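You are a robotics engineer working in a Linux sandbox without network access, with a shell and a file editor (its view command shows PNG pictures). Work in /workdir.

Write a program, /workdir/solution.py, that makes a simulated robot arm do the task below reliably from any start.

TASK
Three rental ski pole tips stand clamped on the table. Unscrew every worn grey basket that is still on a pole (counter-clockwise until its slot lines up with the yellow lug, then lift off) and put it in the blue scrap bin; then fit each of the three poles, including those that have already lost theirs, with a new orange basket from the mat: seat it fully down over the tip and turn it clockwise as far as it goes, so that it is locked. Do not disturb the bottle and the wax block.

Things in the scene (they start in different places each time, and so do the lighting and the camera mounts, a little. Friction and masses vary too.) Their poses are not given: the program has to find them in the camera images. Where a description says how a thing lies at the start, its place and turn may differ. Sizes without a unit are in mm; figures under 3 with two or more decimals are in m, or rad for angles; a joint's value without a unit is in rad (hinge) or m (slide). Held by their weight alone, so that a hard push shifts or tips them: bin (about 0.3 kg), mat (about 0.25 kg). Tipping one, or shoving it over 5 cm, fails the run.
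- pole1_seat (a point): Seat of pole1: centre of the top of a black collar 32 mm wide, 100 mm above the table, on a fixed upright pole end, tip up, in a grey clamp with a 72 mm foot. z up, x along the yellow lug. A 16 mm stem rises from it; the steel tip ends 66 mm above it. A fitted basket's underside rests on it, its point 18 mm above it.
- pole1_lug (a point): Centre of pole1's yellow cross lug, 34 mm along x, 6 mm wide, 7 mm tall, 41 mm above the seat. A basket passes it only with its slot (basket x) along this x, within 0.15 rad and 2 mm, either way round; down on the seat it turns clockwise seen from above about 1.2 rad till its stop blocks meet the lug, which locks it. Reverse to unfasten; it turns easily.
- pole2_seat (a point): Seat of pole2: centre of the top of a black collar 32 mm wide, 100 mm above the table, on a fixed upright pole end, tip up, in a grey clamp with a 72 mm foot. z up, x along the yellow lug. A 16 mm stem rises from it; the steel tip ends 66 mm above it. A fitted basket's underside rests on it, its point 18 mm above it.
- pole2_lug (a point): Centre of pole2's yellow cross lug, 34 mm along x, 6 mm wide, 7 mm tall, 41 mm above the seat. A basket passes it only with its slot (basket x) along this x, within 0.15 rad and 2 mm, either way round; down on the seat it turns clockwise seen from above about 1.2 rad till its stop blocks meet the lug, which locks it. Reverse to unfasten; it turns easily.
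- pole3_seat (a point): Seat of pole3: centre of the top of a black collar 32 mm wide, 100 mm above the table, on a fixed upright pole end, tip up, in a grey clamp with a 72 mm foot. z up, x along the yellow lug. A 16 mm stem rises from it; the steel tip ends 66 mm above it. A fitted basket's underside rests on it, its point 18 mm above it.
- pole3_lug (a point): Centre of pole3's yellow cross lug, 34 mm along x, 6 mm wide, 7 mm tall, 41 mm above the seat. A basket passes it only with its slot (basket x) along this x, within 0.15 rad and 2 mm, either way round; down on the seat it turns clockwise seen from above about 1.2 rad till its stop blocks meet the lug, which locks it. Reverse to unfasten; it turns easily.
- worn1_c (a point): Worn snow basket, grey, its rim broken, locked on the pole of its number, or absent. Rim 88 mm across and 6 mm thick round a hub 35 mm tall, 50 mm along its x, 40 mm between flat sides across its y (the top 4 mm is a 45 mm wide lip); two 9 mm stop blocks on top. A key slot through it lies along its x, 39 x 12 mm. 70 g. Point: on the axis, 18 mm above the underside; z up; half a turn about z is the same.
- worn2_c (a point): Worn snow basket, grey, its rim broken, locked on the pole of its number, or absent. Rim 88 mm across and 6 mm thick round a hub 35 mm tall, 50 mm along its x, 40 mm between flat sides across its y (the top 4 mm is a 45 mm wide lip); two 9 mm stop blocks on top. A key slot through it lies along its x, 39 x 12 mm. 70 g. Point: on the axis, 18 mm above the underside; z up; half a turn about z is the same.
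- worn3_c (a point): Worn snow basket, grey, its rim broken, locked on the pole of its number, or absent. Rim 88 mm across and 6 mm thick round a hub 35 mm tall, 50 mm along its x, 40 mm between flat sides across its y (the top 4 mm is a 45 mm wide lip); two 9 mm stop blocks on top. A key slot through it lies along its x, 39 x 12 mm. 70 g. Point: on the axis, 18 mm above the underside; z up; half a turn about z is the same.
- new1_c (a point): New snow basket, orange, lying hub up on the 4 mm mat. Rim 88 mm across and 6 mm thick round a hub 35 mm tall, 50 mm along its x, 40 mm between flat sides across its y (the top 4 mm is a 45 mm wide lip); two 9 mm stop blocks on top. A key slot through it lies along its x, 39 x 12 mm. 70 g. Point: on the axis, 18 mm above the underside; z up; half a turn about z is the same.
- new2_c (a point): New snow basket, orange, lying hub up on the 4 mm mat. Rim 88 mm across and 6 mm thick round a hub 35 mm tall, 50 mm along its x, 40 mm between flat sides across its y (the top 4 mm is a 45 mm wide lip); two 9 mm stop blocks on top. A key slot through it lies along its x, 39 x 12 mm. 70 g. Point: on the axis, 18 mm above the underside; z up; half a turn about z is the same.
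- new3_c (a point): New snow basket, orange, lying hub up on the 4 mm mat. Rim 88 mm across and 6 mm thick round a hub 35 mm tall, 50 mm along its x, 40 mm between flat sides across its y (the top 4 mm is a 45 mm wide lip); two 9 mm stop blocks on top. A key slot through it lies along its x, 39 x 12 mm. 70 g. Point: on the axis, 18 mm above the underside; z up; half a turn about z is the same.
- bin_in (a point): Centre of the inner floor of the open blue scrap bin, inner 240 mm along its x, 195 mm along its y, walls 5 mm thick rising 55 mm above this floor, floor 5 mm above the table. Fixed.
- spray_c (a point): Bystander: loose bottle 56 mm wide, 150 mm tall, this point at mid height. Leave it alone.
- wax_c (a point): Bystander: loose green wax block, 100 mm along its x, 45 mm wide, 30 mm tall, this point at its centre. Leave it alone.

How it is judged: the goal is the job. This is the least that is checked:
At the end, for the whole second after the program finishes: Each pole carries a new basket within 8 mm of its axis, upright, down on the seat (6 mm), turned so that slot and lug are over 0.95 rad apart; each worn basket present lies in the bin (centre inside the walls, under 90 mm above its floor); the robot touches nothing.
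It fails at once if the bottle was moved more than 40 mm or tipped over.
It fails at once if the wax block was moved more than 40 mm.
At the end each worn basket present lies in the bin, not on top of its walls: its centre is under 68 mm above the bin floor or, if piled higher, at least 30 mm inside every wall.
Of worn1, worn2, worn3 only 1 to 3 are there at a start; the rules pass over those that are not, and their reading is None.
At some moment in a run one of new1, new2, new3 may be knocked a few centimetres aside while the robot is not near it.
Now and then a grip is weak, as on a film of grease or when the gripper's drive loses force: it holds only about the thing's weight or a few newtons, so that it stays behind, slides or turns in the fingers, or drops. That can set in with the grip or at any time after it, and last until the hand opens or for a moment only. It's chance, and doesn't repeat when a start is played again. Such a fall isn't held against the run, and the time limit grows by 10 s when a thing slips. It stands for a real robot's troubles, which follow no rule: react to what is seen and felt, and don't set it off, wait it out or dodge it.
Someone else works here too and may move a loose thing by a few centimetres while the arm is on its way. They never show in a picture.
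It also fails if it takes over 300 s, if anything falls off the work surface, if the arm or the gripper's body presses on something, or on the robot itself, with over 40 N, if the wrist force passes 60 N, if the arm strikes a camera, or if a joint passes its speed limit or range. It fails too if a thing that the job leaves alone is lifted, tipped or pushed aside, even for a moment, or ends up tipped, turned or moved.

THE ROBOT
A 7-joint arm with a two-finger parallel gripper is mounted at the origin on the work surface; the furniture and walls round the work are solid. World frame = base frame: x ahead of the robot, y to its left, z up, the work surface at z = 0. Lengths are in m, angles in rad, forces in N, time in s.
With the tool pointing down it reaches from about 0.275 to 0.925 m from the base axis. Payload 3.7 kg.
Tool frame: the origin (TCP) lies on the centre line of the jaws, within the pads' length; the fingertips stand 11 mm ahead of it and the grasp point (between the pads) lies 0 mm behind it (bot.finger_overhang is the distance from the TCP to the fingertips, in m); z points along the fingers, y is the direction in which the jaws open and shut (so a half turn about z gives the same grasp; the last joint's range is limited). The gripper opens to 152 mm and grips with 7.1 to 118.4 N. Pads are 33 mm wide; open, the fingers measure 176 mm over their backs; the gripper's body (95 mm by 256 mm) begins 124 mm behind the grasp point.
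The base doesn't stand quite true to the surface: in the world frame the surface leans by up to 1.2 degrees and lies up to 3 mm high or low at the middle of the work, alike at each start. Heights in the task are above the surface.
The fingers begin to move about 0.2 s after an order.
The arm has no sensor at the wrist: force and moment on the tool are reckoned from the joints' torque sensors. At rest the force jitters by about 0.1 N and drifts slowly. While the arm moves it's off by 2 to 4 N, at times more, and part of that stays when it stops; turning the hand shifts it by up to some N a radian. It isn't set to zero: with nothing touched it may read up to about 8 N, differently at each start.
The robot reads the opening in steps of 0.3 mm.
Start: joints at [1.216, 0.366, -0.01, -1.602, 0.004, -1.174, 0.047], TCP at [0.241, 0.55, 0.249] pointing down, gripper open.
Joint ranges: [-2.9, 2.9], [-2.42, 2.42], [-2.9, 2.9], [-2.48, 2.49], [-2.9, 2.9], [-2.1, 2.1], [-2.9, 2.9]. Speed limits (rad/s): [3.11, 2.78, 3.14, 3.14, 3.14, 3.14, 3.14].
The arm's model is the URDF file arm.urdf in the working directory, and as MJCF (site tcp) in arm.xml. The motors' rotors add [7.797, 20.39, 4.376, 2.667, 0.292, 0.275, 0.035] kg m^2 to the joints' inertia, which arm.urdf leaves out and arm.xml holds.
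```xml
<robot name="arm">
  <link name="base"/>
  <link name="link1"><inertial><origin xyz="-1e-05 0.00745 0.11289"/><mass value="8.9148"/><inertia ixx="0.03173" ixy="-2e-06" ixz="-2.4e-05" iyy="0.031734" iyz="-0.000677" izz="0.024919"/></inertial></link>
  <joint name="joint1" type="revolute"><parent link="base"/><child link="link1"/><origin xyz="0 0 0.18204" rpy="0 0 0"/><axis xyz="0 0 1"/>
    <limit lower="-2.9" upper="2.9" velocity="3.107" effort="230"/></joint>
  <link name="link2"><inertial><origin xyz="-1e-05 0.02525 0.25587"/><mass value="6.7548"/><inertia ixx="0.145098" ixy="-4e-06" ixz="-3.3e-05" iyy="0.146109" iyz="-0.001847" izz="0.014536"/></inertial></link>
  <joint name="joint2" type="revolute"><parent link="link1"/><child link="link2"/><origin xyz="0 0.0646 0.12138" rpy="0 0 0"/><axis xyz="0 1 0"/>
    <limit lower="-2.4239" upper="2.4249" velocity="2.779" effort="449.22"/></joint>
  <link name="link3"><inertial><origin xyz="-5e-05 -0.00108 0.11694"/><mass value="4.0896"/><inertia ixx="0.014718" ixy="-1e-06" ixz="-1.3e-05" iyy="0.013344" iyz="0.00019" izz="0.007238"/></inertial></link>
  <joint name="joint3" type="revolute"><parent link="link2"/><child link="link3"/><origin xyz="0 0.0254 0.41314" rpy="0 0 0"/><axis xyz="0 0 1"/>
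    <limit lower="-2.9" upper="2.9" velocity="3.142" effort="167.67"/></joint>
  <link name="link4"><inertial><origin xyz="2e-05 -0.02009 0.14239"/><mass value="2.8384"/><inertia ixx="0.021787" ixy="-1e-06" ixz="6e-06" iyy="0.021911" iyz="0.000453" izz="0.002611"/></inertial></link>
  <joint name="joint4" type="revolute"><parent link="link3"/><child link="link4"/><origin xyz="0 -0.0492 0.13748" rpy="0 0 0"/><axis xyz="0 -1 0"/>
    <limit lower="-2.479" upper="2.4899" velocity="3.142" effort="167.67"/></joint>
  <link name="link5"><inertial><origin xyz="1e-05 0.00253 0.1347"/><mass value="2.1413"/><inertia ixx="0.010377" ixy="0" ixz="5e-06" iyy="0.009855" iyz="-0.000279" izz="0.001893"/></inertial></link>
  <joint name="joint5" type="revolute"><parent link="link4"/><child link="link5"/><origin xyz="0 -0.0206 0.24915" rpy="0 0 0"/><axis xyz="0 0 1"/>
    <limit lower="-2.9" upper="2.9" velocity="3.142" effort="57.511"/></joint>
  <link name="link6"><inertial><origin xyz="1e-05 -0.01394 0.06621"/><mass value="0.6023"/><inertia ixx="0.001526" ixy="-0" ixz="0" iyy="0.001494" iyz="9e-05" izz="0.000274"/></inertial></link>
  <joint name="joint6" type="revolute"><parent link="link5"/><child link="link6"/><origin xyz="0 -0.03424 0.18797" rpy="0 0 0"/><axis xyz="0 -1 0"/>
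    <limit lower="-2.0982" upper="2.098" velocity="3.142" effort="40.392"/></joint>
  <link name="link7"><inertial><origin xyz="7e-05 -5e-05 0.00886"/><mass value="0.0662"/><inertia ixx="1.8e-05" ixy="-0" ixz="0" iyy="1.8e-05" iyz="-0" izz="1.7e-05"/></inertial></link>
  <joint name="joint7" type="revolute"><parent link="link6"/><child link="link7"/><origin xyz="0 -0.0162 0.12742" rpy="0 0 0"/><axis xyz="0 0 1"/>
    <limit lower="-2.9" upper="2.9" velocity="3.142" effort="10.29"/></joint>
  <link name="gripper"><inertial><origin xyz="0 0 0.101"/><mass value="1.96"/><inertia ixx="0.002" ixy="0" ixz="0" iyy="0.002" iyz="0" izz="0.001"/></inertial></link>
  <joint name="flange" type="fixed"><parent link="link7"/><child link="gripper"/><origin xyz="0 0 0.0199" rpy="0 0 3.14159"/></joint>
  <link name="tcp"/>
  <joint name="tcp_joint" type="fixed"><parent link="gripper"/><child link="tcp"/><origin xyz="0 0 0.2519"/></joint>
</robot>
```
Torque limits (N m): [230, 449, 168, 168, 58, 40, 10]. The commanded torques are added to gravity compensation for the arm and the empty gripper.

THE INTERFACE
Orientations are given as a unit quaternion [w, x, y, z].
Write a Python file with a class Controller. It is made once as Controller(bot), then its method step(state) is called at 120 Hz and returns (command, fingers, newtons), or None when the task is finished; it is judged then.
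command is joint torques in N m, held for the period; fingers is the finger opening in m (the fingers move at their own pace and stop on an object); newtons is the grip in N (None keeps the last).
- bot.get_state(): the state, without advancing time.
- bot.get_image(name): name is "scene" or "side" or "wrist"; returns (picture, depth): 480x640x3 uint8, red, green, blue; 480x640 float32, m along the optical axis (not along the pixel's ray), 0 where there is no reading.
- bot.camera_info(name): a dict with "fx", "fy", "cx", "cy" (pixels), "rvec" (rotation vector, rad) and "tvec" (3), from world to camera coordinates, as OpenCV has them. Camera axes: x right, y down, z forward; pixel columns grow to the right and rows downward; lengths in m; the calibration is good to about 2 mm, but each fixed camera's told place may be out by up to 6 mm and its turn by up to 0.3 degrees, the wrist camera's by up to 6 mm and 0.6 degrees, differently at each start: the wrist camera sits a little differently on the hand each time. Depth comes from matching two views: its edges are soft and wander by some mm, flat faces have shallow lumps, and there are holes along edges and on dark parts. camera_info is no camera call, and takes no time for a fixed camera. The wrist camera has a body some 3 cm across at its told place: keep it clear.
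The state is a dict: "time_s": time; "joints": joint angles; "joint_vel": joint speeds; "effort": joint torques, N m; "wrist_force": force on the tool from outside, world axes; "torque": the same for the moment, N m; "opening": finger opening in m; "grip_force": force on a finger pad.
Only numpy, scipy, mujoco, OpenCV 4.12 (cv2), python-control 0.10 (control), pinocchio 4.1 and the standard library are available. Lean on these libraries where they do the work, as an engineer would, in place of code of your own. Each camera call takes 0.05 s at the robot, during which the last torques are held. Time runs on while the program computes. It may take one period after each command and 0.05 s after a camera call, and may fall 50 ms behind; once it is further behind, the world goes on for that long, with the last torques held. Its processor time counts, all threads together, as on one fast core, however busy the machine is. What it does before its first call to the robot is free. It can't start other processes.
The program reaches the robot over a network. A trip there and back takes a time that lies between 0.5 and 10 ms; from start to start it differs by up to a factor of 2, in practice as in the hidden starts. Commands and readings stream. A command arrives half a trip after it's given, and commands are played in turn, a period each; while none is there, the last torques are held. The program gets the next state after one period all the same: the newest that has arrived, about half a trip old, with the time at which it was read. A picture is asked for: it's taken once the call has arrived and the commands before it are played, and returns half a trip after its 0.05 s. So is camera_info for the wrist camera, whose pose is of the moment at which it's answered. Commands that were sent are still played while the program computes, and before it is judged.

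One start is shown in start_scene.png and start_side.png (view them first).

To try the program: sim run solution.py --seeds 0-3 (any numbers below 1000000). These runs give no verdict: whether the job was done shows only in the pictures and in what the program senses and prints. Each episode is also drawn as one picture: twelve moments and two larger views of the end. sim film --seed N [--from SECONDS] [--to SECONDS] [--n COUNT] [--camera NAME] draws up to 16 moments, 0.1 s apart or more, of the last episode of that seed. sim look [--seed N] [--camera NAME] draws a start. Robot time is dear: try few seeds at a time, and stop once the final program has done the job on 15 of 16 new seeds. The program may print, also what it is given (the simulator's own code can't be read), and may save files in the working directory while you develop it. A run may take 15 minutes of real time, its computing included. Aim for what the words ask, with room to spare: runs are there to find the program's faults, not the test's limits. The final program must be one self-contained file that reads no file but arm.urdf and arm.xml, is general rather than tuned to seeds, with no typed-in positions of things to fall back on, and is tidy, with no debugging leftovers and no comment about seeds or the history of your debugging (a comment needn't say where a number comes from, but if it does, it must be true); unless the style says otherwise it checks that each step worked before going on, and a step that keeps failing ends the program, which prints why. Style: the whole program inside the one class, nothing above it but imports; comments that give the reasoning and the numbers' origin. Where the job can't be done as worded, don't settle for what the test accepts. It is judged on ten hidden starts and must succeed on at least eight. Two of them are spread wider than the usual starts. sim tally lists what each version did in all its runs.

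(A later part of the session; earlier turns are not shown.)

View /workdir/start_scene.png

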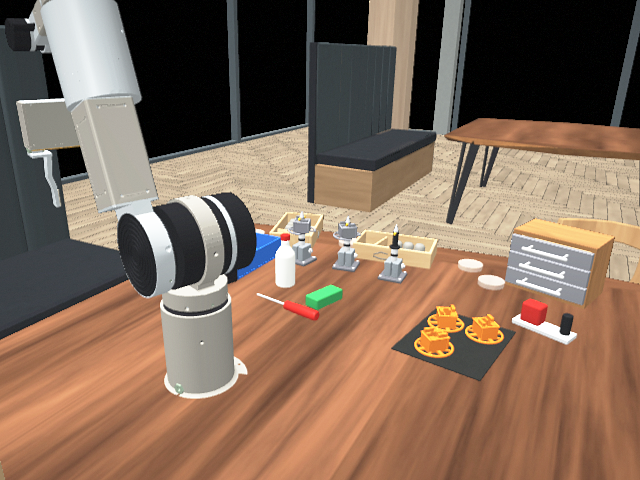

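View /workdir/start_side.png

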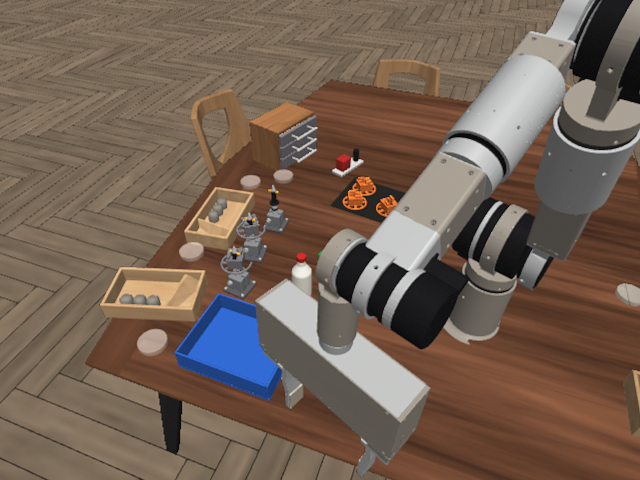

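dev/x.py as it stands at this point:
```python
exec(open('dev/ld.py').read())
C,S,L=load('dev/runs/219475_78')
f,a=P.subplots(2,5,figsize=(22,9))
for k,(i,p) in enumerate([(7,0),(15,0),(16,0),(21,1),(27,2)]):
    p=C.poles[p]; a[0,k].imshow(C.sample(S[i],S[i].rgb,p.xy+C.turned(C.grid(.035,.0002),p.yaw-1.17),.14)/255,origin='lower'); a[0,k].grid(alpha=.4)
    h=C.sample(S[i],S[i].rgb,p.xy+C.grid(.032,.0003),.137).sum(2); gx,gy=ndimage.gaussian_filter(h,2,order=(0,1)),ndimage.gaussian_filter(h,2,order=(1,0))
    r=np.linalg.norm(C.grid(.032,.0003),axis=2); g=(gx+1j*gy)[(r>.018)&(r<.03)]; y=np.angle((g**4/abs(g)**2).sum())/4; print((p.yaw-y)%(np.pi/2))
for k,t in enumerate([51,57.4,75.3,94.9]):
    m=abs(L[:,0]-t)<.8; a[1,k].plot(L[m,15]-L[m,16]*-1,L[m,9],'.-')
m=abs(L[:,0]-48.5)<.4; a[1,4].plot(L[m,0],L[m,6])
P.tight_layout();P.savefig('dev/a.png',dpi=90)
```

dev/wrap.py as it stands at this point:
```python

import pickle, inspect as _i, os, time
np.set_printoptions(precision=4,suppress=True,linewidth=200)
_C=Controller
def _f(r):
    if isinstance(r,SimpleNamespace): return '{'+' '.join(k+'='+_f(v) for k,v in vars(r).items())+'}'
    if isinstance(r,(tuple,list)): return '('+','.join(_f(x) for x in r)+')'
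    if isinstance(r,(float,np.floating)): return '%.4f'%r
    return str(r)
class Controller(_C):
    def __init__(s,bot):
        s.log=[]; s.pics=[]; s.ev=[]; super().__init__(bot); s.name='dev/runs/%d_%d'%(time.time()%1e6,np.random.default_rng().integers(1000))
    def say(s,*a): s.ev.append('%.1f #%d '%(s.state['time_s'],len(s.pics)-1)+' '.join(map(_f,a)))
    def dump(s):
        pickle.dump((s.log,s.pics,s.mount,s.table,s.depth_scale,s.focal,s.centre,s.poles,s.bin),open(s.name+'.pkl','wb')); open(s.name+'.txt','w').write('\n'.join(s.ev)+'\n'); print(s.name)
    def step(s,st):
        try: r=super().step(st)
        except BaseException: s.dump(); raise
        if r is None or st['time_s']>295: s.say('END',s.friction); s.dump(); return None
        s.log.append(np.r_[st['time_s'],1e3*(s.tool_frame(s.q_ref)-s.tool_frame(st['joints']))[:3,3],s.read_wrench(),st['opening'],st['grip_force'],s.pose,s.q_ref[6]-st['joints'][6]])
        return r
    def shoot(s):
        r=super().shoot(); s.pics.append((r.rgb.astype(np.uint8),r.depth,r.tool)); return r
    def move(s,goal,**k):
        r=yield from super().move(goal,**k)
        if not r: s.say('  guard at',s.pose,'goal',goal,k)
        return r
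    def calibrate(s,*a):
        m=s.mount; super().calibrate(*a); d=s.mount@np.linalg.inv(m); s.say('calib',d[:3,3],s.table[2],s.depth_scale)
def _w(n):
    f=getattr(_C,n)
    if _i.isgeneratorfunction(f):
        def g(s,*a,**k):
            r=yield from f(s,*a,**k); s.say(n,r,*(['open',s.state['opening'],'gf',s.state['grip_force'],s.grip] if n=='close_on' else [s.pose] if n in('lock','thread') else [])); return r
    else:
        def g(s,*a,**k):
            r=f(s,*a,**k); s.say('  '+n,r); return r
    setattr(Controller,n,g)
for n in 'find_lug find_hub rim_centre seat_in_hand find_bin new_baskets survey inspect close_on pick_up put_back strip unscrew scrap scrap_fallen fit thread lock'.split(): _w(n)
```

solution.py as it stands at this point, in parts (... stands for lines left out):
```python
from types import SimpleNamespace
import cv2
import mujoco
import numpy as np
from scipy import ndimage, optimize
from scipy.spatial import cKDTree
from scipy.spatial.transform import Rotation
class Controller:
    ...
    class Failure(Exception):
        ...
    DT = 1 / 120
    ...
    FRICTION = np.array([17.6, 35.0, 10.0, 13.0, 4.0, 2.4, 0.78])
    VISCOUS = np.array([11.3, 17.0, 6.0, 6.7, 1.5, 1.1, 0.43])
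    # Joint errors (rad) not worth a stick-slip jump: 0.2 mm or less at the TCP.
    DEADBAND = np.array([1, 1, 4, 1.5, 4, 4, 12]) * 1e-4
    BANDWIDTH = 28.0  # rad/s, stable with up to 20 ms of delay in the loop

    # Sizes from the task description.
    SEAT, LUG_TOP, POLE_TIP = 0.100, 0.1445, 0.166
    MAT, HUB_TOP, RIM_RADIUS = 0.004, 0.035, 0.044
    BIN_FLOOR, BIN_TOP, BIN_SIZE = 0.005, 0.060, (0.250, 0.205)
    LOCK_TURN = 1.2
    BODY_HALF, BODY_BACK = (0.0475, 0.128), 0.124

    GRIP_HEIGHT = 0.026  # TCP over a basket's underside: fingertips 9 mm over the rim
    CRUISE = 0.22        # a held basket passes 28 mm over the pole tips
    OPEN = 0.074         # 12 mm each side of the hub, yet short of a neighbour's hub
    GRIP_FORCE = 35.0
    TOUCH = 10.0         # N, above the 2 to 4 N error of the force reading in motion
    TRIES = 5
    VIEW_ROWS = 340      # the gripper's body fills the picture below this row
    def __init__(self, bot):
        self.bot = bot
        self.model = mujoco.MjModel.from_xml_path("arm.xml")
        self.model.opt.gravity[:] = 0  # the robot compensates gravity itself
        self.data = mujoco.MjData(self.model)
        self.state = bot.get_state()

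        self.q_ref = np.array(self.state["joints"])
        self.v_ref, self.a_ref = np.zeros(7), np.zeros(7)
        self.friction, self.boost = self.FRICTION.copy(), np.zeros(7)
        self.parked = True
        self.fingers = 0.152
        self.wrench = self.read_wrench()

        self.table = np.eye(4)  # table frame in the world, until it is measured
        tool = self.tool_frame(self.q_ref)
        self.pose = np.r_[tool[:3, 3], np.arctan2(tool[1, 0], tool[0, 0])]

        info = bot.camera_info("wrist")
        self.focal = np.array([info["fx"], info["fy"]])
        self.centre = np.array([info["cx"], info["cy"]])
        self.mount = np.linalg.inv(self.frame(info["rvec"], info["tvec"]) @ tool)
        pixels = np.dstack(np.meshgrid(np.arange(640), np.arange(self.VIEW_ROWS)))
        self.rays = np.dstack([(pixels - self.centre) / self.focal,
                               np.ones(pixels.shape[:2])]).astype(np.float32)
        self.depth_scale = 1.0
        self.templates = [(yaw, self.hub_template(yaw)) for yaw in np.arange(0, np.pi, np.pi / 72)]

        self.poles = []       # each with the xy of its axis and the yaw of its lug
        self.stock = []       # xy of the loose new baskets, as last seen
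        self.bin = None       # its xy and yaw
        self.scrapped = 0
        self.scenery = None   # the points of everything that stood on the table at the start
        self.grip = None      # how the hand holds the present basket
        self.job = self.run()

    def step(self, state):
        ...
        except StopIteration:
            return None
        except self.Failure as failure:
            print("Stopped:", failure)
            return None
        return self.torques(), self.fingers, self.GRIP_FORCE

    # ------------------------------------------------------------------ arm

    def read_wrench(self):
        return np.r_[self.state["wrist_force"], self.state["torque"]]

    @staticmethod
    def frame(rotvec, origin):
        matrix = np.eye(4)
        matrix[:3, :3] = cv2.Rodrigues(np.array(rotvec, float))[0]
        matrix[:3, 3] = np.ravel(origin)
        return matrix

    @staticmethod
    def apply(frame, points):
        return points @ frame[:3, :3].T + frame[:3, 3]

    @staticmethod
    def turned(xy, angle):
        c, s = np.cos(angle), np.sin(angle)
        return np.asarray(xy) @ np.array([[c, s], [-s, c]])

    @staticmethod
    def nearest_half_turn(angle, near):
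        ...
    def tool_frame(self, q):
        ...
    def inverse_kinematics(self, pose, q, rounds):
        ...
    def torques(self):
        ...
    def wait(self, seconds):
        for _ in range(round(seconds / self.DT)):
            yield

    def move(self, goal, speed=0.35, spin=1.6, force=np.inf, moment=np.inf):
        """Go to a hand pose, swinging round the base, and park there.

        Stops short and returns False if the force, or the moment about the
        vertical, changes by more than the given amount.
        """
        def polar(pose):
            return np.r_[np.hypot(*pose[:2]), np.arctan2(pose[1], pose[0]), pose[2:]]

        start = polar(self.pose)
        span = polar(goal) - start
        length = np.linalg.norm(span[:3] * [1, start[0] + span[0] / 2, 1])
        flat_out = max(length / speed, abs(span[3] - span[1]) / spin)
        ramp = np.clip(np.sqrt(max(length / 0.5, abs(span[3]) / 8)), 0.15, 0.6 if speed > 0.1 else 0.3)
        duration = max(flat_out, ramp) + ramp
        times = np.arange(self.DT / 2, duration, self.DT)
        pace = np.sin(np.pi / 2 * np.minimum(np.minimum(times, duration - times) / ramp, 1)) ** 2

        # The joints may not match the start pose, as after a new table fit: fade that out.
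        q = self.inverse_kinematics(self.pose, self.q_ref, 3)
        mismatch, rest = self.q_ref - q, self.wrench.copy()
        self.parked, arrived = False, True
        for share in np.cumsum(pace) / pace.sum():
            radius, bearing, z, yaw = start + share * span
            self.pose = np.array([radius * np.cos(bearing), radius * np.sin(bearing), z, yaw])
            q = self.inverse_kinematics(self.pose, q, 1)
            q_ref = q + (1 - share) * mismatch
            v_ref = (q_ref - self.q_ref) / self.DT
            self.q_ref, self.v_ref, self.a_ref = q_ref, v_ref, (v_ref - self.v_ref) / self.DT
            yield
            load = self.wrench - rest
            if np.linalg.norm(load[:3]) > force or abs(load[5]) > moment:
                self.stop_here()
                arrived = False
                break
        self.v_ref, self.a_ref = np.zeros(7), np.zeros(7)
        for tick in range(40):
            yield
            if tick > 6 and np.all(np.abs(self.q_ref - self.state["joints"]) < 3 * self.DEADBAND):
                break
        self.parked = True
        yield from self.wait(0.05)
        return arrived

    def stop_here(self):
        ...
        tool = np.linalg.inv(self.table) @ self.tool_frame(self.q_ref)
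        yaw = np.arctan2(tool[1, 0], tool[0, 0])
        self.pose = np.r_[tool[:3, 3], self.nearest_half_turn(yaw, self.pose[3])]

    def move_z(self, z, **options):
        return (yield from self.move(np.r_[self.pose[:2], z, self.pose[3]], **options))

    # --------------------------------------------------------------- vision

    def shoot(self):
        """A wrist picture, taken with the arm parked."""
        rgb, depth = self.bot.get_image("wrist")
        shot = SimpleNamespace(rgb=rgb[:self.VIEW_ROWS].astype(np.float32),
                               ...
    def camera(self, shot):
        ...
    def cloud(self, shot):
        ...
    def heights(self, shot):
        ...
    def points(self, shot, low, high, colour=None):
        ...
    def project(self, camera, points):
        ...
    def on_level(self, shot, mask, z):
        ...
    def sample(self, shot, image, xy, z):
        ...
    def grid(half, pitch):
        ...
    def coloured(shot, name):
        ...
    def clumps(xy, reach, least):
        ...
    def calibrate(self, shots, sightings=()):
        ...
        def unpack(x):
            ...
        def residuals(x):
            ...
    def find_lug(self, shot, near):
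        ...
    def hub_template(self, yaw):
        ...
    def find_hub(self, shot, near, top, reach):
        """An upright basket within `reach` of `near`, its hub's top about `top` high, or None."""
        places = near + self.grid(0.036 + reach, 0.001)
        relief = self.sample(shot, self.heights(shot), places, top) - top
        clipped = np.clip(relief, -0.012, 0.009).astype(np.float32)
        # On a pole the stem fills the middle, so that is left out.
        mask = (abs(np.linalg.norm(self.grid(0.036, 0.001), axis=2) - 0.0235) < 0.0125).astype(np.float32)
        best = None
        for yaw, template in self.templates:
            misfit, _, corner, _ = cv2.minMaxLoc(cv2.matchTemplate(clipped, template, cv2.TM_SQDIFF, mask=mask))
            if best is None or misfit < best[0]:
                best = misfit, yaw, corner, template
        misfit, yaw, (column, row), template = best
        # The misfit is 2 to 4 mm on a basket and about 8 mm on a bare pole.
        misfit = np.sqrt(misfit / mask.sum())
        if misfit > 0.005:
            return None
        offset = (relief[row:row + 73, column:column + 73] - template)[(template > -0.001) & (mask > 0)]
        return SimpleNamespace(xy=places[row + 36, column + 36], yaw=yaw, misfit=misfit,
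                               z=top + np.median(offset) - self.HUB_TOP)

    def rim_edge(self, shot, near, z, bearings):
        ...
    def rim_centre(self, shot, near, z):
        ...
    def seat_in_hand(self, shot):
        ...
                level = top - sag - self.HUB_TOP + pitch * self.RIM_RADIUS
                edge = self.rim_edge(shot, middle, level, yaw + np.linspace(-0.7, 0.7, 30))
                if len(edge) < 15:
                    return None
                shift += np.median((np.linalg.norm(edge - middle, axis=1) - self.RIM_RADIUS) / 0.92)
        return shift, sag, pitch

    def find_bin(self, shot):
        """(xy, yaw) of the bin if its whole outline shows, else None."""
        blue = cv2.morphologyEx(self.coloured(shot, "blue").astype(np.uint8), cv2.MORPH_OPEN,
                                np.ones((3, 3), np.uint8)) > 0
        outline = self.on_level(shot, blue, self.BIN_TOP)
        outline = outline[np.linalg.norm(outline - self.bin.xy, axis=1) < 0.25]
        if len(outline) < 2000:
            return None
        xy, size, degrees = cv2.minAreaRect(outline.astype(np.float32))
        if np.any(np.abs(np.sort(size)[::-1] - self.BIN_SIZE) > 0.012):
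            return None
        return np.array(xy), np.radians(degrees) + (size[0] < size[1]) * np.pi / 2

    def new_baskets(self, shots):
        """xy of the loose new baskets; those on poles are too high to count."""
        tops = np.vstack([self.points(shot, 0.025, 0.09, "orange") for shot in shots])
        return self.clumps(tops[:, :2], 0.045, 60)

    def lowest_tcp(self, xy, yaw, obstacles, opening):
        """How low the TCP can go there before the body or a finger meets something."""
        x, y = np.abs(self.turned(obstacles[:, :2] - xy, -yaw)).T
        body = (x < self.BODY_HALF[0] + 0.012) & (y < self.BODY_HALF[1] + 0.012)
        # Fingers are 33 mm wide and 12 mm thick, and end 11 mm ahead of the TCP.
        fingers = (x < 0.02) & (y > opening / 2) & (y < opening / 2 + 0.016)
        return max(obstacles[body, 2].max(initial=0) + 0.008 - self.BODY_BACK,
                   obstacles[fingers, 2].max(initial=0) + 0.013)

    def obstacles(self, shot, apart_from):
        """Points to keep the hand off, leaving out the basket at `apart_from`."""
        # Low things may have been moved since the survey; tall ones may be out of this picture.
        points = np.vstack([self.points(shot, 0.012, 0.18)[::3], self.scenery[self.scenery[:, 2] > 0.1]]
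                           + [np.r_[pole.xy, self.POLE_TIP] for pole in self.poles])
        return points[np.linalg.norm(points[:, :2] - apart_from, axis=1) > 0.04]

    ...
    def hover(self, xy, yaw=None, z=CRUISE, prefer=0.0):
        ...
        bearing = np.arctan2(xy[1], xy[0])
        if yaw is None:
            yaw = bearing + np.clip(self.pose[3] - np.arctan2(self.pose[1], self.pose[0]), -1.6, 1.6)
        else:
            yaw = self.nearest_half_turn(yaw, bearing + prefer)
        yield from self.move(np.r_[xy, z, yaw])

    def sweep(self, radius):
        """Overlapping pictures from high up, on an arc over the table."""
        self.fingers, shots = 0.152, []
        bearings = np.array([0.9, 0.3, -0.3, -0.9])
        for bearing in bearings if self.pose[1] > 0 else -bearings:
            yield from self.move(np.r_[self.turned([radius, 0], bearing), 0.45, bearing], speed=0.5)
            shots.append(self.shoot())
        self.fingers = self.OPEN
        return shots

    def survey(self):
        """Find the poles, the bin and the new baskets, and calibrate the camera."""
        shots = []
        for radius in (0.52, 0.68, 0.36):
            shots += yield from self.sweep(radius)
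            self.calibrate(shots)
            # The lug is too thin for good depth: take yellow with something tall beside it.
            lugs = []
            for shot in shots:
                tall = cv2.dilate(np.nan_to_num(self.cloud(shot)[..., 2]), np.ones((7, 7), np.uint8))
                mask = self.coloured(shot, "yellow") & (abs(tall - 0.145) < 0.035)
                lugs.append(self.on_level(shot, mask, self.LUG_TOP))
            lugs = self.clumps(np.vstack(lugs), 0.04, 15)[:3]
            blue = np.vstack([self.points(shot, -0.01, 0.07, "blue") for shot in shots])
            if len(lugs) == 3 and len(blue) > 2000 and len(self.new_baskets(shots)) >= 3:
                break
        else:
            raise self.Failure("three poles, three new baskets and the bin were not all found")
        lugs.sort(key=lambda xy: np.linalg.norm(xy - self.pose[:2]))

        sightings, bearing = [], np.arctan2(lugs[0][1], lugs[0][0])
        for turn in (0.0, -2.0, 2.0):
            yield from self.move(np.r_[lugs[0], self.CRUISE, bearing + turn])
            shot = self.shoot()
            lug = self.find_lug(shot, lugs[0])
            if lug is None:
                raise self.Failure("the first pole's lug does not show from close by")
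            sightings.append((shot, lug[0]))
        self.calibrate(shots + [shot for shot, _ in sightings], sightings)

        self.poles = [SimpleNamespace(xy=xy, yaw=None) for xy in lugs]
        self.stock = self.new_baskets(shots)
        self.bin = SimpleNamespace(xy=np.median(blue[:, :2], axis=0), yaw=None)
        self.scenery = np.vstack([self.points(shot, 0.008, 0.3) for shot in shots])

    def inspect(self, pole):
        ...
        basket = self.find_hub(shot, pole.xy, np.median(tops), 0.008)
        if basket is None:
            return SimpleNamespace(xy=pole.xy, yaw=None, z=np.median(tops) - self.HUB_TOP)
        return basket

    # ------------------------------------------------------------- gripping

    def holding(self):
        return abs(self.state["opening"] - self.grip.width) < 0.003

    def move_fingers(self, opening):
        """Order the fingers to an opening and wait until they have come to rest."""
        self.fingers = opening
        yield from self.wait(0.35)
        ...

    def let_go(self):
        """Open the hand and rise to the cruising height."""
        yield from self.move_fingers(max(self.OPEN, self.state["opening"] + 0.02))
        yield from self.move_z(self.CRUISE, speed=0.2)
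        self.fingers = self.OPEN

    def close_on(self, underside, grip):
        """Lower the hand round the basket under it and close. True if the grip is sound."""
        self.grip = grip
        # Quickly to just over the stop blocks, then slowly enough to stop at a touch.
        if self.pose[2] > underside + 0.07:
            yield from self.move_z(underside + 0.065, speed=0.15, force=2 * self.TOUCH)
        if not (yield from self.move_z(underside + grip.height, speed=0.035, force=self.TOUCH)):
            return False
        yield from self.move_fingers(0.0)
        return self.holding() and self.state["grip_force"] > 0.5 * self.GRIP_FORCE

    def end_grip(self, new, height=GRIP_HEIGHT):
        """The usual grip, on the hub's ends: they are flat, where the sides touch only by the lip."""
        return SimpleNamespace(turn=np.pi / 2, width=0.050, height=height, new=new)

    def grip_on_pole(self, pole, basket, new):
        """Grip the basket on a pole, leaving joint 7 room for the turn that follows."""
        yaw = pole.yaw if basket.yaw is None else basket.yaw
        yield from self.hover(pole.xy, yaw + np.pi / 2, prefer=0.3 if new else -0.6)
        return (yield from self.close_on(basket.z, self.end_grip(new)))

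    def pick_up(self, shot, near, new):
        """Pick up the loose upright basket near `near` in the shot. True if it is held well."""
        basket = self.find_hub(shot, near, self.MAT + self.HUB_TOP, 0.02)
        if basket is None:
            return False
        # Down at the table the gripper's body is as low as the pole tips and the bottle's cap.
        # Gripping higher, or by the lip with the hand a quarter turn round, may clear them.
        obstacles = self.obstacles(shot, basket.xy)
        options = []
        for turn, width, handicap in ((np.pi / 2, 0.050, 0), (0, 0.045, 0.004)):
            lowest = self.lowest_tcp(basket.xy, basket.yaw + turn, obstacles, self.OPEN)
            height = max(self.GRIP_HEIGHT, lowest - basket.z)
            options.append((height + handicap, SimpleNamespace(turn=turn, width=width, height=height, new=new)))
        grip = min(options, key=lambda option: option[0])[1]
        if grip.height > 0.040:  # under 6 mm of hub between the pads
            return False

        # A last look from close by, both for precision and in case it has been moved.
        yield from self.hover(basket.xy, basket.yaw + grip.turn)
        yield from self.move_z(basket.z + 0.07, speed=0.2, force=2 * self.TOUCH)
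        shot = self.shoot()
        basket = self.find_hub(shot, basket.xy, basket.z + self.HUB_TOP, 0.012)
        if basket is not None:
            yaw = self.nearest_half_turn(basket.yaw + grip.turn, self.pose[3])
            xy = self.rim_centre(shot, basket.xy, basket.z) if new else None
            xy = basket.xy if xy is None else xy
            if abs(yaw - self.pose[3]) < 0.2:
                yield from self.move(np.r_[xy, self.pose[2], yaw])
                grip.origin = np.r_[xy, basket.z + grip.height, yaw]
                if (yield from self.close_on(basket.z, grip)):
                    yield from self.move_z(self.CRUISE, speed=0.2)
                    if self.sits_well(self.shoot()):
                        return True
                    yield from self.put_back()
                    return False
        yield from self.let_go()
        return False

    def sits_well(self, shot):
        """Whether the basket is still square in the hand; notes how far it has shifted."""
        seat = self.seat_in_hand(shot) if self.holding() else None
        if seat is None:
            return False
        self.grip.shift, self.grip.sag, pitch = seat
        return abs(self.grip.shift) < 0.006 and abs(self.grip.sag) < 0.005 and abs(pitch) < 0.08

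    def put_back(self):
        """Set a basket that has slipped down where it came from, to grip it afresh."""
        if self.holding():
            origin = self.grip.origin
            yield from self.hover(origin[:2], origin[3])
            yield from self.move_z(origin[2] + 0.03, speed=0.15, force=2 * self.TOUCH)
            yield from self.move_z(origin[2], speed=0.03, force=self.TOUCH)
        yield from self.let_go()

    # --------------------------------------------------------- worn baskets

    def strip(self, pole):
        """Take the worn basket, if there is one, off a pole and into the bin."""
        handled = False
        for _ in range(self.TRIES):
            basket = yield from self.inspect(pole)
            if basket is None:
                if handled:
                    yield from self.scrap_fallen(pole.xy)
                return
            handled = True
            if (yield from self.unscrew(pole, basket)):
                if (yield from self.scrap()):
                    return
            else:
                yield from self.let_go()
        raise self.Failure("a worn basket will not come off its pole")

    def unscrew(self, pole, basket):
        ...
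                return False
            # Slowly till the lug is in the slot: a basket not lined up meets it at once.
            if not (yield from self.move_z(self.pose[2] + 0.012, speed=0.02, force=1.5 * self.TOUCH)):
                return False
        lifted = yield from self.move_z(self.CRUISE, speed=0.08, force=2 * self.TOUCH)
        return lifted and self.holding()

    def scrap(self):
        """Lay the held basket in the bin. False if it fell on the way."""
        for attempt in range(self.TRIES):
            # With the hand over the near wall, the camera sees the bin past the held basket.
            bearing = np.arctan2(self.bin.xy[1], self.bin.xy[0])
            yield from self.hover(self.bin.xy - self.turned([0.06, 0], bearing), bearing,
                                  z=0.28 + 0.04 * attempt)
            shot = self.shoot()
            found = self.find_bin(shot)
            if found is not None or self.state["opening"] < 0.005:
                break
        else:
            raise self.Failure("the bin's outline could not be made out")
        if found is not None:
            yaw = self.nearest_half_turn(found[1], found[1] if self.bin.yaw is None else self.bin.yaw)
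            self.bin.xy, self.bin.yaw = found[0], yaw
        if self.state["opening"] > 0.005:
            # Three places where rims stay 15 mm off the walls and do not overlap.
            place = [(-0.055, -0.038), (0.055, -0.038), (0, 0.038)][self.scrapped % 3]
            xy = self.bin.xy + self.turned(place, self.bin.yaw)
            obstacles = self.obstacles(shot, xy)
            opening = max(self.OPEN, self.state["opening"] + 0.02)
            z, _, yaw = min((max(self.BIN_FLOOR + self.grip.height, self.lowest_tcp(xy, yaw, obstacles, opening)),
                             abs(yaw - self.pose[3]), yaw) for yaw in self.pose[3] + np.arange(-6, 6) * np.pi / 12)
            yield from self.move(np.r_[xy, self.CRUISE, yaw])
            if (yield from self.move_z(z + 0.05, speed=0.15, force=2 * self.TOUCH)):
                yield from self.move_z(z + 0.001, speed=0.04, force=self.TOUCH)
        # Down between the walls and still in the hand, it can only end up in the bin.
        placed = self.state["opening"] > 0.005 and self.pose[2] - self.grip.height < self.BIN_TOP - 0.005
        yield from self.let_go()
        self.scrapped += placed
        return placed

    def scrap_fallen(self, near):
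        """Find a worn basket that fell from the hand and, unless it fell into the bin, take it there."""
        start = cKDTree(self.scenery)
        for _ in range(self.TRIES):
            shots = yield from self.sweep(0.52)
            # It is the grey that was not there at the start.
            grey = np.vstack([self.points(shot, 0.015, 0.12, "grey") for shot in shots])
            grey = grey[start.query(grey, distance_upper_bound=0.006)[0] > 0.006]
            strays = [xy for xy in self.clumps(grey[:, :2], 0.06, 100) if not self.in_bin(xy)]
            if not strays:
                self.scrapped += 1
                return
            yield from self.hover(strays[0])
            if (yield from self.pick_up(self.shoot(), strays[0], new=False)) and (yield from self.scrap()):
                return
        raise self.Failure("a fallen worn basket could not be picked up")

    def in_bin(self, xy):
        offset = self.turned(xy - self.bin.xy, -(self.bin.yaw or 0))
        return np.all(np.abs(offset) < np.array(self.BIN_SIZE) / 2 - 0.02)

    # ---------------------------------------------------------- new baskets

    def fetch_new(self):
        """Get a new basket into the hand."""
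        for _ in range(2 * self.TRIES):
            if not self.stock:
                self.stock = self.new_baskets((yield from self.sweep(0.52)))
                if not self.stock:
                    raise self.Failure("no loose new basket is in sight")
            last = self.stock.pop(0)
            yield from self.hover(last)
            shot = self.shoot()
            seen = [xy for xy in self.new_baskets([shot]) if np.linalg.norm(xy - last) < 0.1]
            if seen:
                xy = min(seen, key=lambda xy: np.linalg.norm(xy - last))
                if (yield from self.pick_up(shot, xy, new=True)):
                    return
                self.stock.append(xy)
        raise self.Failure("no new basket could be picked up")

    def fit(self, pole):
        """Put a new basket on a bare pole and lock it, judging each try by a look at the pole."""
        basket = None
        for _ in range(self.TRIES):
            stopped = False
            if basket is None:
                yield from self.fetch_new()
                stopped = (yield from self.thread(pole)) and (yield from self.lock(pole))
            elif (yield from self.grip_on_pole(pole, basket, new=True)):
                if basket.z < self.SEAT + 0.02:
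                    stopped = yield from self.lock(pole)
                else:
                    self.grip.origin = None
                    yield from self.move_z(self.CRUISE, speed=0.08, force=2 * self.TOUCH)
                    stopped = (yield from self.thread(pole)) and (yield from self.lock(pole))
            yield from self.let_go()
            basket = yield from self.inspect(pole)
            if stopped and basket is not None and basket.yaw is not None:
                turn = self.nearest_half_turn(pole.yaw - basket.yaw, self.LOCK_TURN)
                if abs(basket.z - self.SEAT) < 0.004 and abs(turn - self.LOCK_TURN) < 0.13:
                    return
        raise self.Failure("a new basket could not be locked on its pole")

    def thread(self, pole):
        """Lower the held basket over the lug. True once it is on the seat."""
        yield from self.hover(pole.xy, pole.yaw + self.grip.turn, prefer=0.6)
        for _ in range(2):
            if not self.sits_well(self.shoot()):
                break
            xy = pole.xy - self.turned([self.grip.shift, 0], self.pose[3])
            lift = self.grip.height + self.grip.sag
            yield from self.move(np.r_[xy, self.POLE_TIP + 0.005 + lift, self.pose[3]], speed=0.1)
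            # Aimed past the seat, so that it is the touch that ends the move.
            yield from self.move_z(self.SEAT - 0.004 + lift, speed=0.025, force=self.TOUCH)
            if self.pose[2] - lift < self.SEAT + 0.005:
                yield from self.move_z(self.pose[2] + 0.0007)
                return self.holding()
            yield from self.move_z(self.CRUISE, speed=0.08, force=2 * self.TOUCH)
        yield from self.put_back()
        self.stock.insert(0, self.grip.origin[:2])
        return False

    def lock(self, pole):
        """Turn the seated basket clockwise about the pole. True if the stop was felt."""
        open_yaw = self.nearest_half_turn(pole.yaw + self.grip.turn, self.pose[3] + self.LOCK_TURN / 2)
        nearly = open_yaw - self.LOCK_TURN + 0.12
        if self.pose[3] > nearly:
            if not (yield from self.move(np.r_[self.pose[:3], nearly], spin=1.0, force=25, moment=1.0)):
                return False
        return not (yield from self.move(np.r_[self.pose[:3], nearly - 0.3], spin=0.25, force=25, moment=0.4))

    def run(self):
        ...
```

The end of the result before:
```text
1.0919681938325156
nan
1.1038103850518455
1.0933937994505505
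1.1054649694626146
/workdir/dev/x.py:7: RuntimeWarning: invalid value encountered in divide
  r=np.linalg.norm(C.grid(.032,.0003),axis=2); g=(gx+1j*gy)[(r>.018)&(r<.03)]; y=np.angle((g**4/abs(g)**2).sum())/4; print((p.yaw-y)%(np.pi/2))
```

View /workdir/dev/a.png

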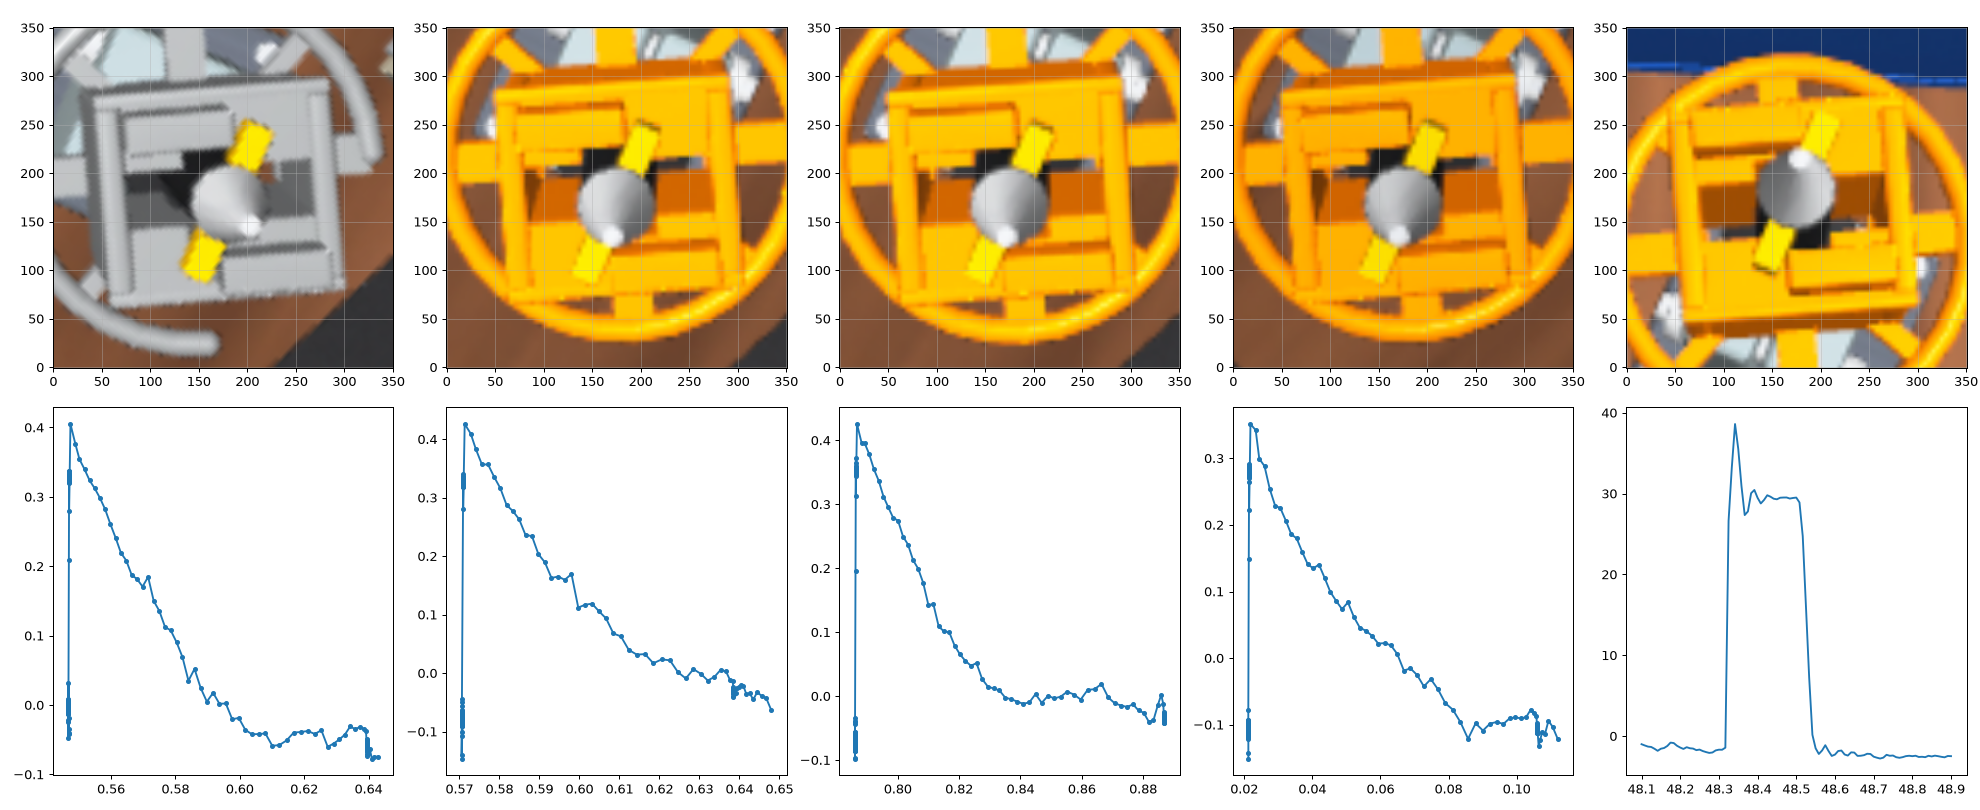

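```bash
cd /workdir; cat > dev/ed.py <<'E'
s=open('solution.py').read()
def rep(a,b):
    global s
    assert s.count(a)==1,(s.count(a),a)
    s=s.replace(a,b)
def between(a,b,new):
    global s
    i=s.index(a); j=s.index(b,i); s=s[:i]+new+s[j:]
def save(): open('solution.py','w').write(s)
E
python - <<'E'
exec(open('dev/ed.py').read())
rep("    LOCK_TURN = 1.2\n","")
rep("    GRIP_HEIGHT = 0.026 ","    LOCK_TURN = 1.1      # slot to lug where the stop is first felt, and seen to touch\n    GRIP_HEIGHT = 0.026 ")
rep("""        return SimpleNamespace(xy=places[row + 36, column + 36], yaw=yaw, misfit=misfit,
                               z=top + np.median(offset) - self.HUB_TOP)
""","""        xy, top = places[row + 36, column + 36], top + np.median(offset)
        return SimpleNamespace(xy=xy, z=top - self.HUB_TOP, yaw=self.edge_yaw(shot, xy, top, yaw))

    def edge_yaw(self, shot, xy, top, rough):
        \"\"\"Sharpen a hub's yaw by the edges on its top, which all run along or across the slot.\"\"\"
        offsets = self.grid(0.032, 0.0004)
        picture = self.sample(shot, shot.rgb.sum(axis=2), xy + offsets, top)
        slope = (ndimage.gaussian_filter(picture, 2, order=(0, 1))
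                 + 1j * ndimage.gaussian_filter(picture, 2, order=(1, 0)))
        slope = slope[abs(np.linalg.norm(offsets, axis=2) - 0.024) < 0.006]
        skew = (np.angle(slope) - rough + np.pi / 4) % (np.pi / 2) - np.pi / 4
        weight, correction = np.abs(slope) ** 2 + 1e-9, 0.0
        for _ in range(4):
            correction = np.average(skew, weights=weight * np.exp(-((skew - correction) / 0.15) ** 2))
        return rough + correction
""")
between("    def find_bin(","    def new_baskets(",'''    def track_bin(self, shots):
        """Move the bin's known pose onto the walls in sight; it may have been shifted."""
        walls = []
        for shot in shots:
            cloud = self.cloud(shot)
            walls.append(cloud[self.coloured(shot, "blue") & (abs(cloud[..., 2] - 0.05) < 0.02), :2])
        walls = np.vstack(walls)
        walls = walls[np.linalg.norm(walls - self.bin.xy, axis=1) < 0.23]
        walls = walls[::len(walls) // 600 + 1]
        known = np.r_[self.bin.xy, self.bin.yaw]

        def residuals(pose):
            outside = np.abs(self.turned(walls - pose[:2], -pose[2])) - self.BIN_HALF
            return np.r_[outside.max(axis=1), (pose - known) * [1, 1, 0.1]]

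        pose = optimize.least_squares(residuals, known, loss="soft_l1", f_scale=0.003).x
        self.bin = SimpleNamespace(xy=pose[:2], yaw=pose[2])

''')
rep("    BIN_FLOOR, BIN_TOP, BIN_SIZE = 0.005, 0.060, (0.250, 0.205)\n","    BIN_FLOOR, BIN_TOP = 0.005, 0.060\n    BIN_HALF = np.array([0.1225, 0.100])  # to the middle of the walls\n")
rep("""        self.bin = SimpleNamespace(xy=np.median(blue[:, :2], axis=0), yaw=None)
""","""        blue = blue[np.linalg.norm(blue - np.median(blue, axis=0), axis=1) < 0.22, :2]
        xy, size, degrees = cv2.minAreaRect(blue.astype(np.float32))
        self.bin = SimpleNamespace(xy=np.array(xy), yaw=np.radians(degrees + 90 * (size[0] < size[1])))
        self.track_bin(shots)
""")
rep("""        body = (x < self.BODY_HALF[0] + 0.012) & (y < self.BODY_HALF[1] + 0.012)
""","""        # What is lower than the fixed pole tips may be the bottle, which someone may yet move.
        margin = np.where(obstacles[:, 2] < self.POLE_TIP - 0.006, 0.045, 0.012)
        body = (x < self.BODY_HALF[0] + margin) & (y < self.BODY_HALF[1] + margin)
""")
rep("""        Stops short and returns False if the force, or the moment about the
        vertical, changes by more than the given amount.""","""        Stops short and returns False if the force, or the moment about the
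        vertical, changes by more than the given amount. A move that watches
        the force also stops if the hand loses what it holds.""")
rep("""            if np.linalg.norm(load[:3]) > force or abs(load[5]) > moment:""","""            lost = force < np.inf and self.empty_handed()
            if lost or np.linalg.norm(load[:3]) > force or abs(load[5]) > moment:""")
rep("""    def holding(self):
""","""    def empty_handed(self):
        \"\"\"Whether the fingers have closed on nothing.\"\"\"
        return self.state["opening"] < 0.004

    def holding(self):
        \"\"\"Whether the basket is between the pads the way it was gripped.\"\"\"
""")
rep("""        yield from self.move_fingers(0.0)
        return""","""        yield from self.move_fingers(0.0)
        if grip.width is None:
            grip.width = max(self.state["opening"], 0.008)
        return""")
between("    def end_grip(","    def pick_up(",'''    def grip_on_pole(self, pole, basket, new):
        """Grip the basket on a pole, leaving joint 7 room for the turn that follows."""
        # One perched askew on the lug has no yaw to go by, and is taken as it comes.
        yaw, width = (pole.yaw, None) if basket.yaw is None else (basket.yaw, self.END_GRIP[1])
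        grip = SimpleNamespace(turn=self.END_GRIP[0], width=width, height=self.GRIP_HEIGHT, new=new)
        yield from self.hover(pole.xy, yaw + grip.turn, prefer=0.3 if new else -0.6)
        return (yield from self.close_on(basket.z, grip))

''')
rep("    LOCK_TURN = 1.1 ","""    # Grips, as (hand yaw less basket yaw, width). The hub's ends are flat and give the
    # firmer hold; across its sides the long pads touch only the 4 mm lip.
    END_GRIP, LIP_GRIP = (np.pi / 2, 0.050), (0.0, 0.045)
    LOCK_TURN = 1.1 """)
rep("for turn, width, handicap in ((np.pi / 2, 0.050, 0), (0, 0.045, 0.004)):","for (turn, width), handicap in ((self.END_GRIP, 0), (self.LIP_GRIP, 0.008)):")
rep('''    def pick_up(self, shot, near, new):
        """Pick up the loose upright basket near `near` in the shot. True if it is held well."""
        basket = self.find_hub(shot, near, self.MAT + self.HUB_TOP, 0.02)
        if basket is None:
            return False
''','''    def find_loose(self, near):
        """Look down on a place for an upright basket. Returns the picture, and the basket or None."""
        yield from self.hover(near)
        shot = self.shoot()
        return shot, self.find_hub(shot, near, self.MAT + self.HUB_TOP, 0.025)

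    def pick_up(self, shot, basket, new):
        """Pick up a loose upright basket seen in the shot. True if it is held well."""
''')
rep("grip.origin = np.r_[xy, basket.z + grip.height, yaw]","self.origin = np.r_[xy, basket.z, yaw]")
between("    def put_back(","    # ------------------------------------------------------",'''    def put_back(self):
        """Set a basket that has slipped down where it came from, to grip it afresh."""
        if not self.empty_handed():
            yield from self.hover(self.origin[:2], self.origin[3])
            yield from self.set_down(self.origin[2] + self.grip.height)
        yield from self.let_go()

    def set_down(self, z):
        """Lower the hand to z or till the basket touches, slowly from where a sagging one could."""
        if (yield from self.move_z(min(z + 0.04, self.pose[2]), speed=0.12, force=2 * self.TOUCH)):
            yield from self.move_z(z + 0.001, speed=0.025, force=self.TOUCH)

''')
rep("        self.job = self.run()","        self.origin = None    # where a loose basket was last picked up, and the hand's yaw\n        self.job = self.run()")
between("    def scrap(self):","    # ---------------------------------------------------------- new",'''    def scrap(self):
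        """Lay the held basket in the bin. False if it fell on the way."""
        opening = max(self.OPEN, self.grip.width + 0.02)
        # Three places where rims stay 15 mm off the walls and do not overlap; a wide grip needs the middle.
        places = [(-0.055, -0.038), (0.055, -0.038), (0, 0.038)] if opening == self.OPEN else [(0, 0)]
        for _ in range(self.TRIES):
            place = places[self.scrapped % len(places)]
            self.scrapped += 1
            yield from self.hover(self.bin.xy + self.turned(place, self.bin.yaw))
            # The bin is looked at from up here, and again with the basket just over its walls.
            for z, turns in ((self.BIN_TOP + self.grip.height + 0.025, range(-6, 6)), (None, [0])):
                shot = self.shoot()
                self.track_bin([shot])
                xy = self.bin.xy + self.turned(place, self.bin.yaw)
                obstacles, floor = self.obstacles(shot, xy), self.BIN_FLOOR + self.grip.height
                lowest, _, yaw = min((max(floor, self.lowest_tcp(xy, yaw, obstacles, opening)),
                                      abs(yaw - self.pose[3]), yaw)
                                     for yaw in self.pose[3] + np.array(turns) * np.pi / 12)
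                yield from self.move(np.r_[xy, self.pose[2], np.clip(yaw, *self.yaw_range(xy))])
                if z is None:
                    yield from self.set_down(lowest)
                else:
                    yield from self.move_z(max(z, lowest), speed=0.15, force=2 * self.TOUCH)
            # Below the top of the walls it can only end up inside.
            inside = self.pose[2] - self.grip.height < self.BIN_TOP - 0.006
            if self.empty_handed() or inside:
                placed = not self.empty_handed()
                yield from self.let_go()
                return placed
            yield from self.move_z(self.CRUISE, speed=0.2)
        raise self.Failure("a worn basket cannot be lowered into the bin")

    def scrap_fallen(self):
        """Find a worn basket that fell from the hand and, unless it fell into the bin, take it there."""
        start = cKDTree(self.scenery)
        for _ in range(self.TRIES):
            shots = yield from self.sweep(0.52)
            self.track_bin(shots)
            # It is the grey, outside the bin, that was not there at the start.
            grey = np.vstack([self.points(shot, 0.015, 0.12, "grey") for shot in shots])
            grey = grey[start.query(grey, distance_upper_bound=0.006)[0] > 0.006]
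            strays = [xy for xy in self.clumps(grey[:, :2], 0.06, 100) if not self.in_bin(xy)]
            if not strays:
                return
            shot, basket = yield from self.find_loose(strays[0])
            if basket is None:
                held = yield from self.scoop_up(shot, strays[0])
            else:
                held = yield from self.pick_up(shot, basket, new=False)
            if held and (yield from self.scrap()):
                return
        raise self.Failure("a fallen worn basket could not be picked up")

    def in_bin(self, xy):
        return np.all(np.abs(self.turned(xy - self.bin.xy, -self.bin.yaw)) < self.BIN_HALF - 0.025)

    def scoop_up(self, shot, near):
        """Grip a worn basket that lies on its side or its top, across its whole outline."""
        cloud = self.cloud(shot)
        outline = cloud[self.coloured(shot, "grey") & (abs(cloud[..., 2] - 0.055) < 0.04)
                        & (np.linalg.norm(cloud[..., :2] - near, axis=2) < 0.06), :2]
        if len(outline) < 100:
            return False
        obstacles, options = self.obstacles(shot, near, 0.06), []
        for yaw in np.arange(12) * np.pi / 12:
            low, high = np.percentile(self.turned(outline, -yaw), [1, 99], axis=0)
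            xy, opening = self.turned((low + high) / 2, yaw), high[1] - low[1] + 0.025
            options.append((max(0.028, self.lowest_tcp(xy, yaw, obstacles, opening)), opening, yaw, xy))
        z, self.fingers, yaw, xy = min(options, key=lambda option: option[:2])
        yield from self.hover(xy, yaw)
        # On edge it stands up to 88 mm tall, so the slow descent starts that much higher.
        if (yield from self.close_on(0.0, SimpleNamespace(width=None, height=z), tall=0.088)):
            yield from self.move_z(self.CRUISE, speed=0.15)
            return True
        yield from self.let_go()
        return False

''')
rep("yield from self.scrap_fallen(pole.xy)","yield from self.scrap_fallen()")
rep("def obstacles(self, shot, apart_from):","def obstacles(self, shot, apart_from, radius=0.04):")
rep("axis=1) > 0.04]","axis=1) > radius]")
rep("def close_on(self, underside, grip):","def close_on(self, underside, grip, tall=0.044):")
between("        if self.pose[2] > underside + 0.07:","        if not (yield from self.move_z(underside + grip","""        above = underside + tall + 0.021
        if self.pose[2] > above + 0.01:
            if not (yield from self.move_z(above, speed=0.15, force=2 * self.TOUCH)):
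                return False
""")
rep("# Quickly to just over the stop blocks,","# Quickly till the fingertips are 10 mm over it,")
rep("speed=0.035, force","speed=0.03, force")
rep("    def sweep(",'''    @staticmethod
    def yaw_range(xy):
        """The hand yaws at a place that keep joint 7 well inside its 2.9 rad."""
        return np.arctan2(xy[1], xy[0]) + np.array([-2.6, 2.6])

    def sweep(''')
between("            last = self.stock.pop(0)","        raise self.Failure(\"no new basket could","""            near = self.stock.pop(0)
            shot, basket = yield from self.find_loose(near)
            if basket is None:
                # It may have been knocked aside.
                seen = [xy for xy in self.new_baskets([shot]) if np.linalg.norm(xy - near) < 0.08]
                if not seen:
                    continue
                near = min(seen, key=lambda xy: np.linalg.norm(xy - near))
                shot, basket = yield from self.find_loose(near)
            if basket is not None and (yield from self.pick_up(shot, basket, new=True)):
                return
            self.stock.append(near)
""")
rep("                    self.grip.origin = None\n","")
rep("self.grip.origin[:2])","self.origin[:2])")
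rep("abs(turn - self.LOCK_TURN) < 0.13","-0.06 < turn - self.LOCK_TURN < 0.2")
between("            yield from self.move(np.r_[xy, self.POLE_TIP","        yield from self.put_back()\n        self.stock","""            yield from self.move(np.r_[xy, self.POLE_TIP + 0.005 + lift, self.pose[3]], speed=0.1,
                                 force=2 * self.TOUCH)
            # The last stretch is at a creep and aimed past the seat, so that a light touch ends it.
            if (yield from self.move_z(self.SEAT + 0.004 + lift, speed=0.022, force=self.TOUCH)):
                yield from self.move_z(self.SEAT - 0.004 + lift, speed=0.007, force=self.TOUCH)
            if self.pose[2] - lift < self.SEAT + 0.005:
                yield from self.move_z(self.pose[2] + 0.0006)
                return self.holding()
            yield from self.move_z(self.CRUISE, speed=0.06)
""")
rep("""        nearly = open_yaw - self.LOCK_TURN + 0.12""","""        nearly = open_yaw - self.LOCK_TURN + 0.06""")
rep("""        return not (yield from self.move(np.r_[self.pose[:3], nearly - 0.3], spin=0.25, force=25, moment=0.4))
""","""        # 0.4 N m is well above the reading's wander of 0.15, and the grip still holds it.
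        arrived = yield from self.move(np.r_[self.pose[:3], nearly - 0.3], spin=0.25, force=25, moment=0.4)
        return not arrived and self.holding()
""")
save()
E
sed -i 's/ find_bin / /; s/scrap_fallen fit/scrap_fallen scoop_up fit/' dev/wrap.py
cat >> dev/wrap.py <<'E'
def _tb(s,shots):
    _C.track_bin(s,shots); s.say('  bin',s.bin)
Controller.track_bin=_tb
E
cat > dev/x.py <<'E'
exec(open('dev/ld.py').read())
C,S,L=load('dev/runs/219475_78'); print(C.bin)
for i in ([0,1,2,3],[8],[10],[27]):
    for d in ([0,0],[.04,.02],[-.03,.03]):
        C.bin=SimpleNamespace(xy=np.array([.3478,.2507])+d,yaw=3.1041); C.track_bin([S[k] for k in i]); print(i,C.bin)
for i,p in [(7,0),(15,0),(16,0),(21,1),(27,2)]:
    p=C.poles[p]; print((p.yaw-C.find_hub(S[i],p.xy,.135,.008).yaw)%np.pi)
for i,xy in [(11,[.479,-.354]),(12,[.479,-.354]),(17,[.508,-.257]),(18,[.508,-.257]),(23,[.357,-.237]),(24,[.357,-.237])]: print(C.find_hub(S[i],np.array(xy),.039,.02))
E
python dev/x.py
```

```text
namespace(xy=array([0.3478, 0.2507]), yaw=np.float64(3.104068314356413))
[0, 1, 2, 3] namespace(xy=array([0.348, 0.251]), yaw=np.float64(3.1065784860437673))
[0, 1, 2, 3] namespace(xy=array([0.3481, 0.251 ]), yaw=np.float64(3.106547477313494))
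[0, 1, 2, 3] namespace(xy=array([0.348, 0.251]), yaw=np.float64(3.1065250495471983))
[8] namespace(xy=array([0.3476, 0.2505]), yaw=np.float64(3.103831472689513))
[8] namespace(xy=array([0.3476, 0.2505]), yaw=np.float64(3.1038091389416613))
[8] namespace(xy=array([0.3475, 0.2505]), yaw=np.float64(3.103751026432729))
[10] namespace(xy=array([0.3658, 0.2422]), yaw=np.float64(3.0990795059931413))
[10] namespace(xy=array([0.3658, 0.2422]), yaw=np.float64(3.0990323533339845))
[10] namespace(xy=array([0.3658, 0.2422]), yaw=np.float64(3.0990693017854))
[27] namespace(xy=array([0.3666, 0.2532]), yaw=np.float64(3.0990453854498985))
[27] namespace(xy=array([0.367 , 0.2614]), yaw=np.float64(3.099213509607805))
[27] namespace(xy=array([0.6104, 0.2228]), yaw=np.float64(3.0987293036621657))
1.0888387079684865
1.101693391154416
1.1071589781756659
1.101803540925085
1.0987334833905829
namespace(xy=array([ 0.48 , -0.355]), z=np.float32(0.0037254617), yaw=np.float64(2.0126502609214216))
namespace(xy=array([ 0.479, -0.354]), z=np.float32(0.003722228), yaw=np.float64(2.0125458338655084))
namespace(xy=array([ 0.508, -0.258]), z=np.float32(0.0033083782), yaw=np.float64(2.5960227261065234))
namespace(xy=array([ 0.508, -0.257]), z=np.float32(0.003814824), yaw=np.float64(2.60317575929677))
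namespace(xy=array([ 0.358, -0.238]), z=np.float32(0.003815379), yaw=np.float64(1.706430202878112))
namespace(xy=array([ 0.358, -0.238]), z=np.float32(0.0040316433), yaw=np.float64(1.702674342576782))
```

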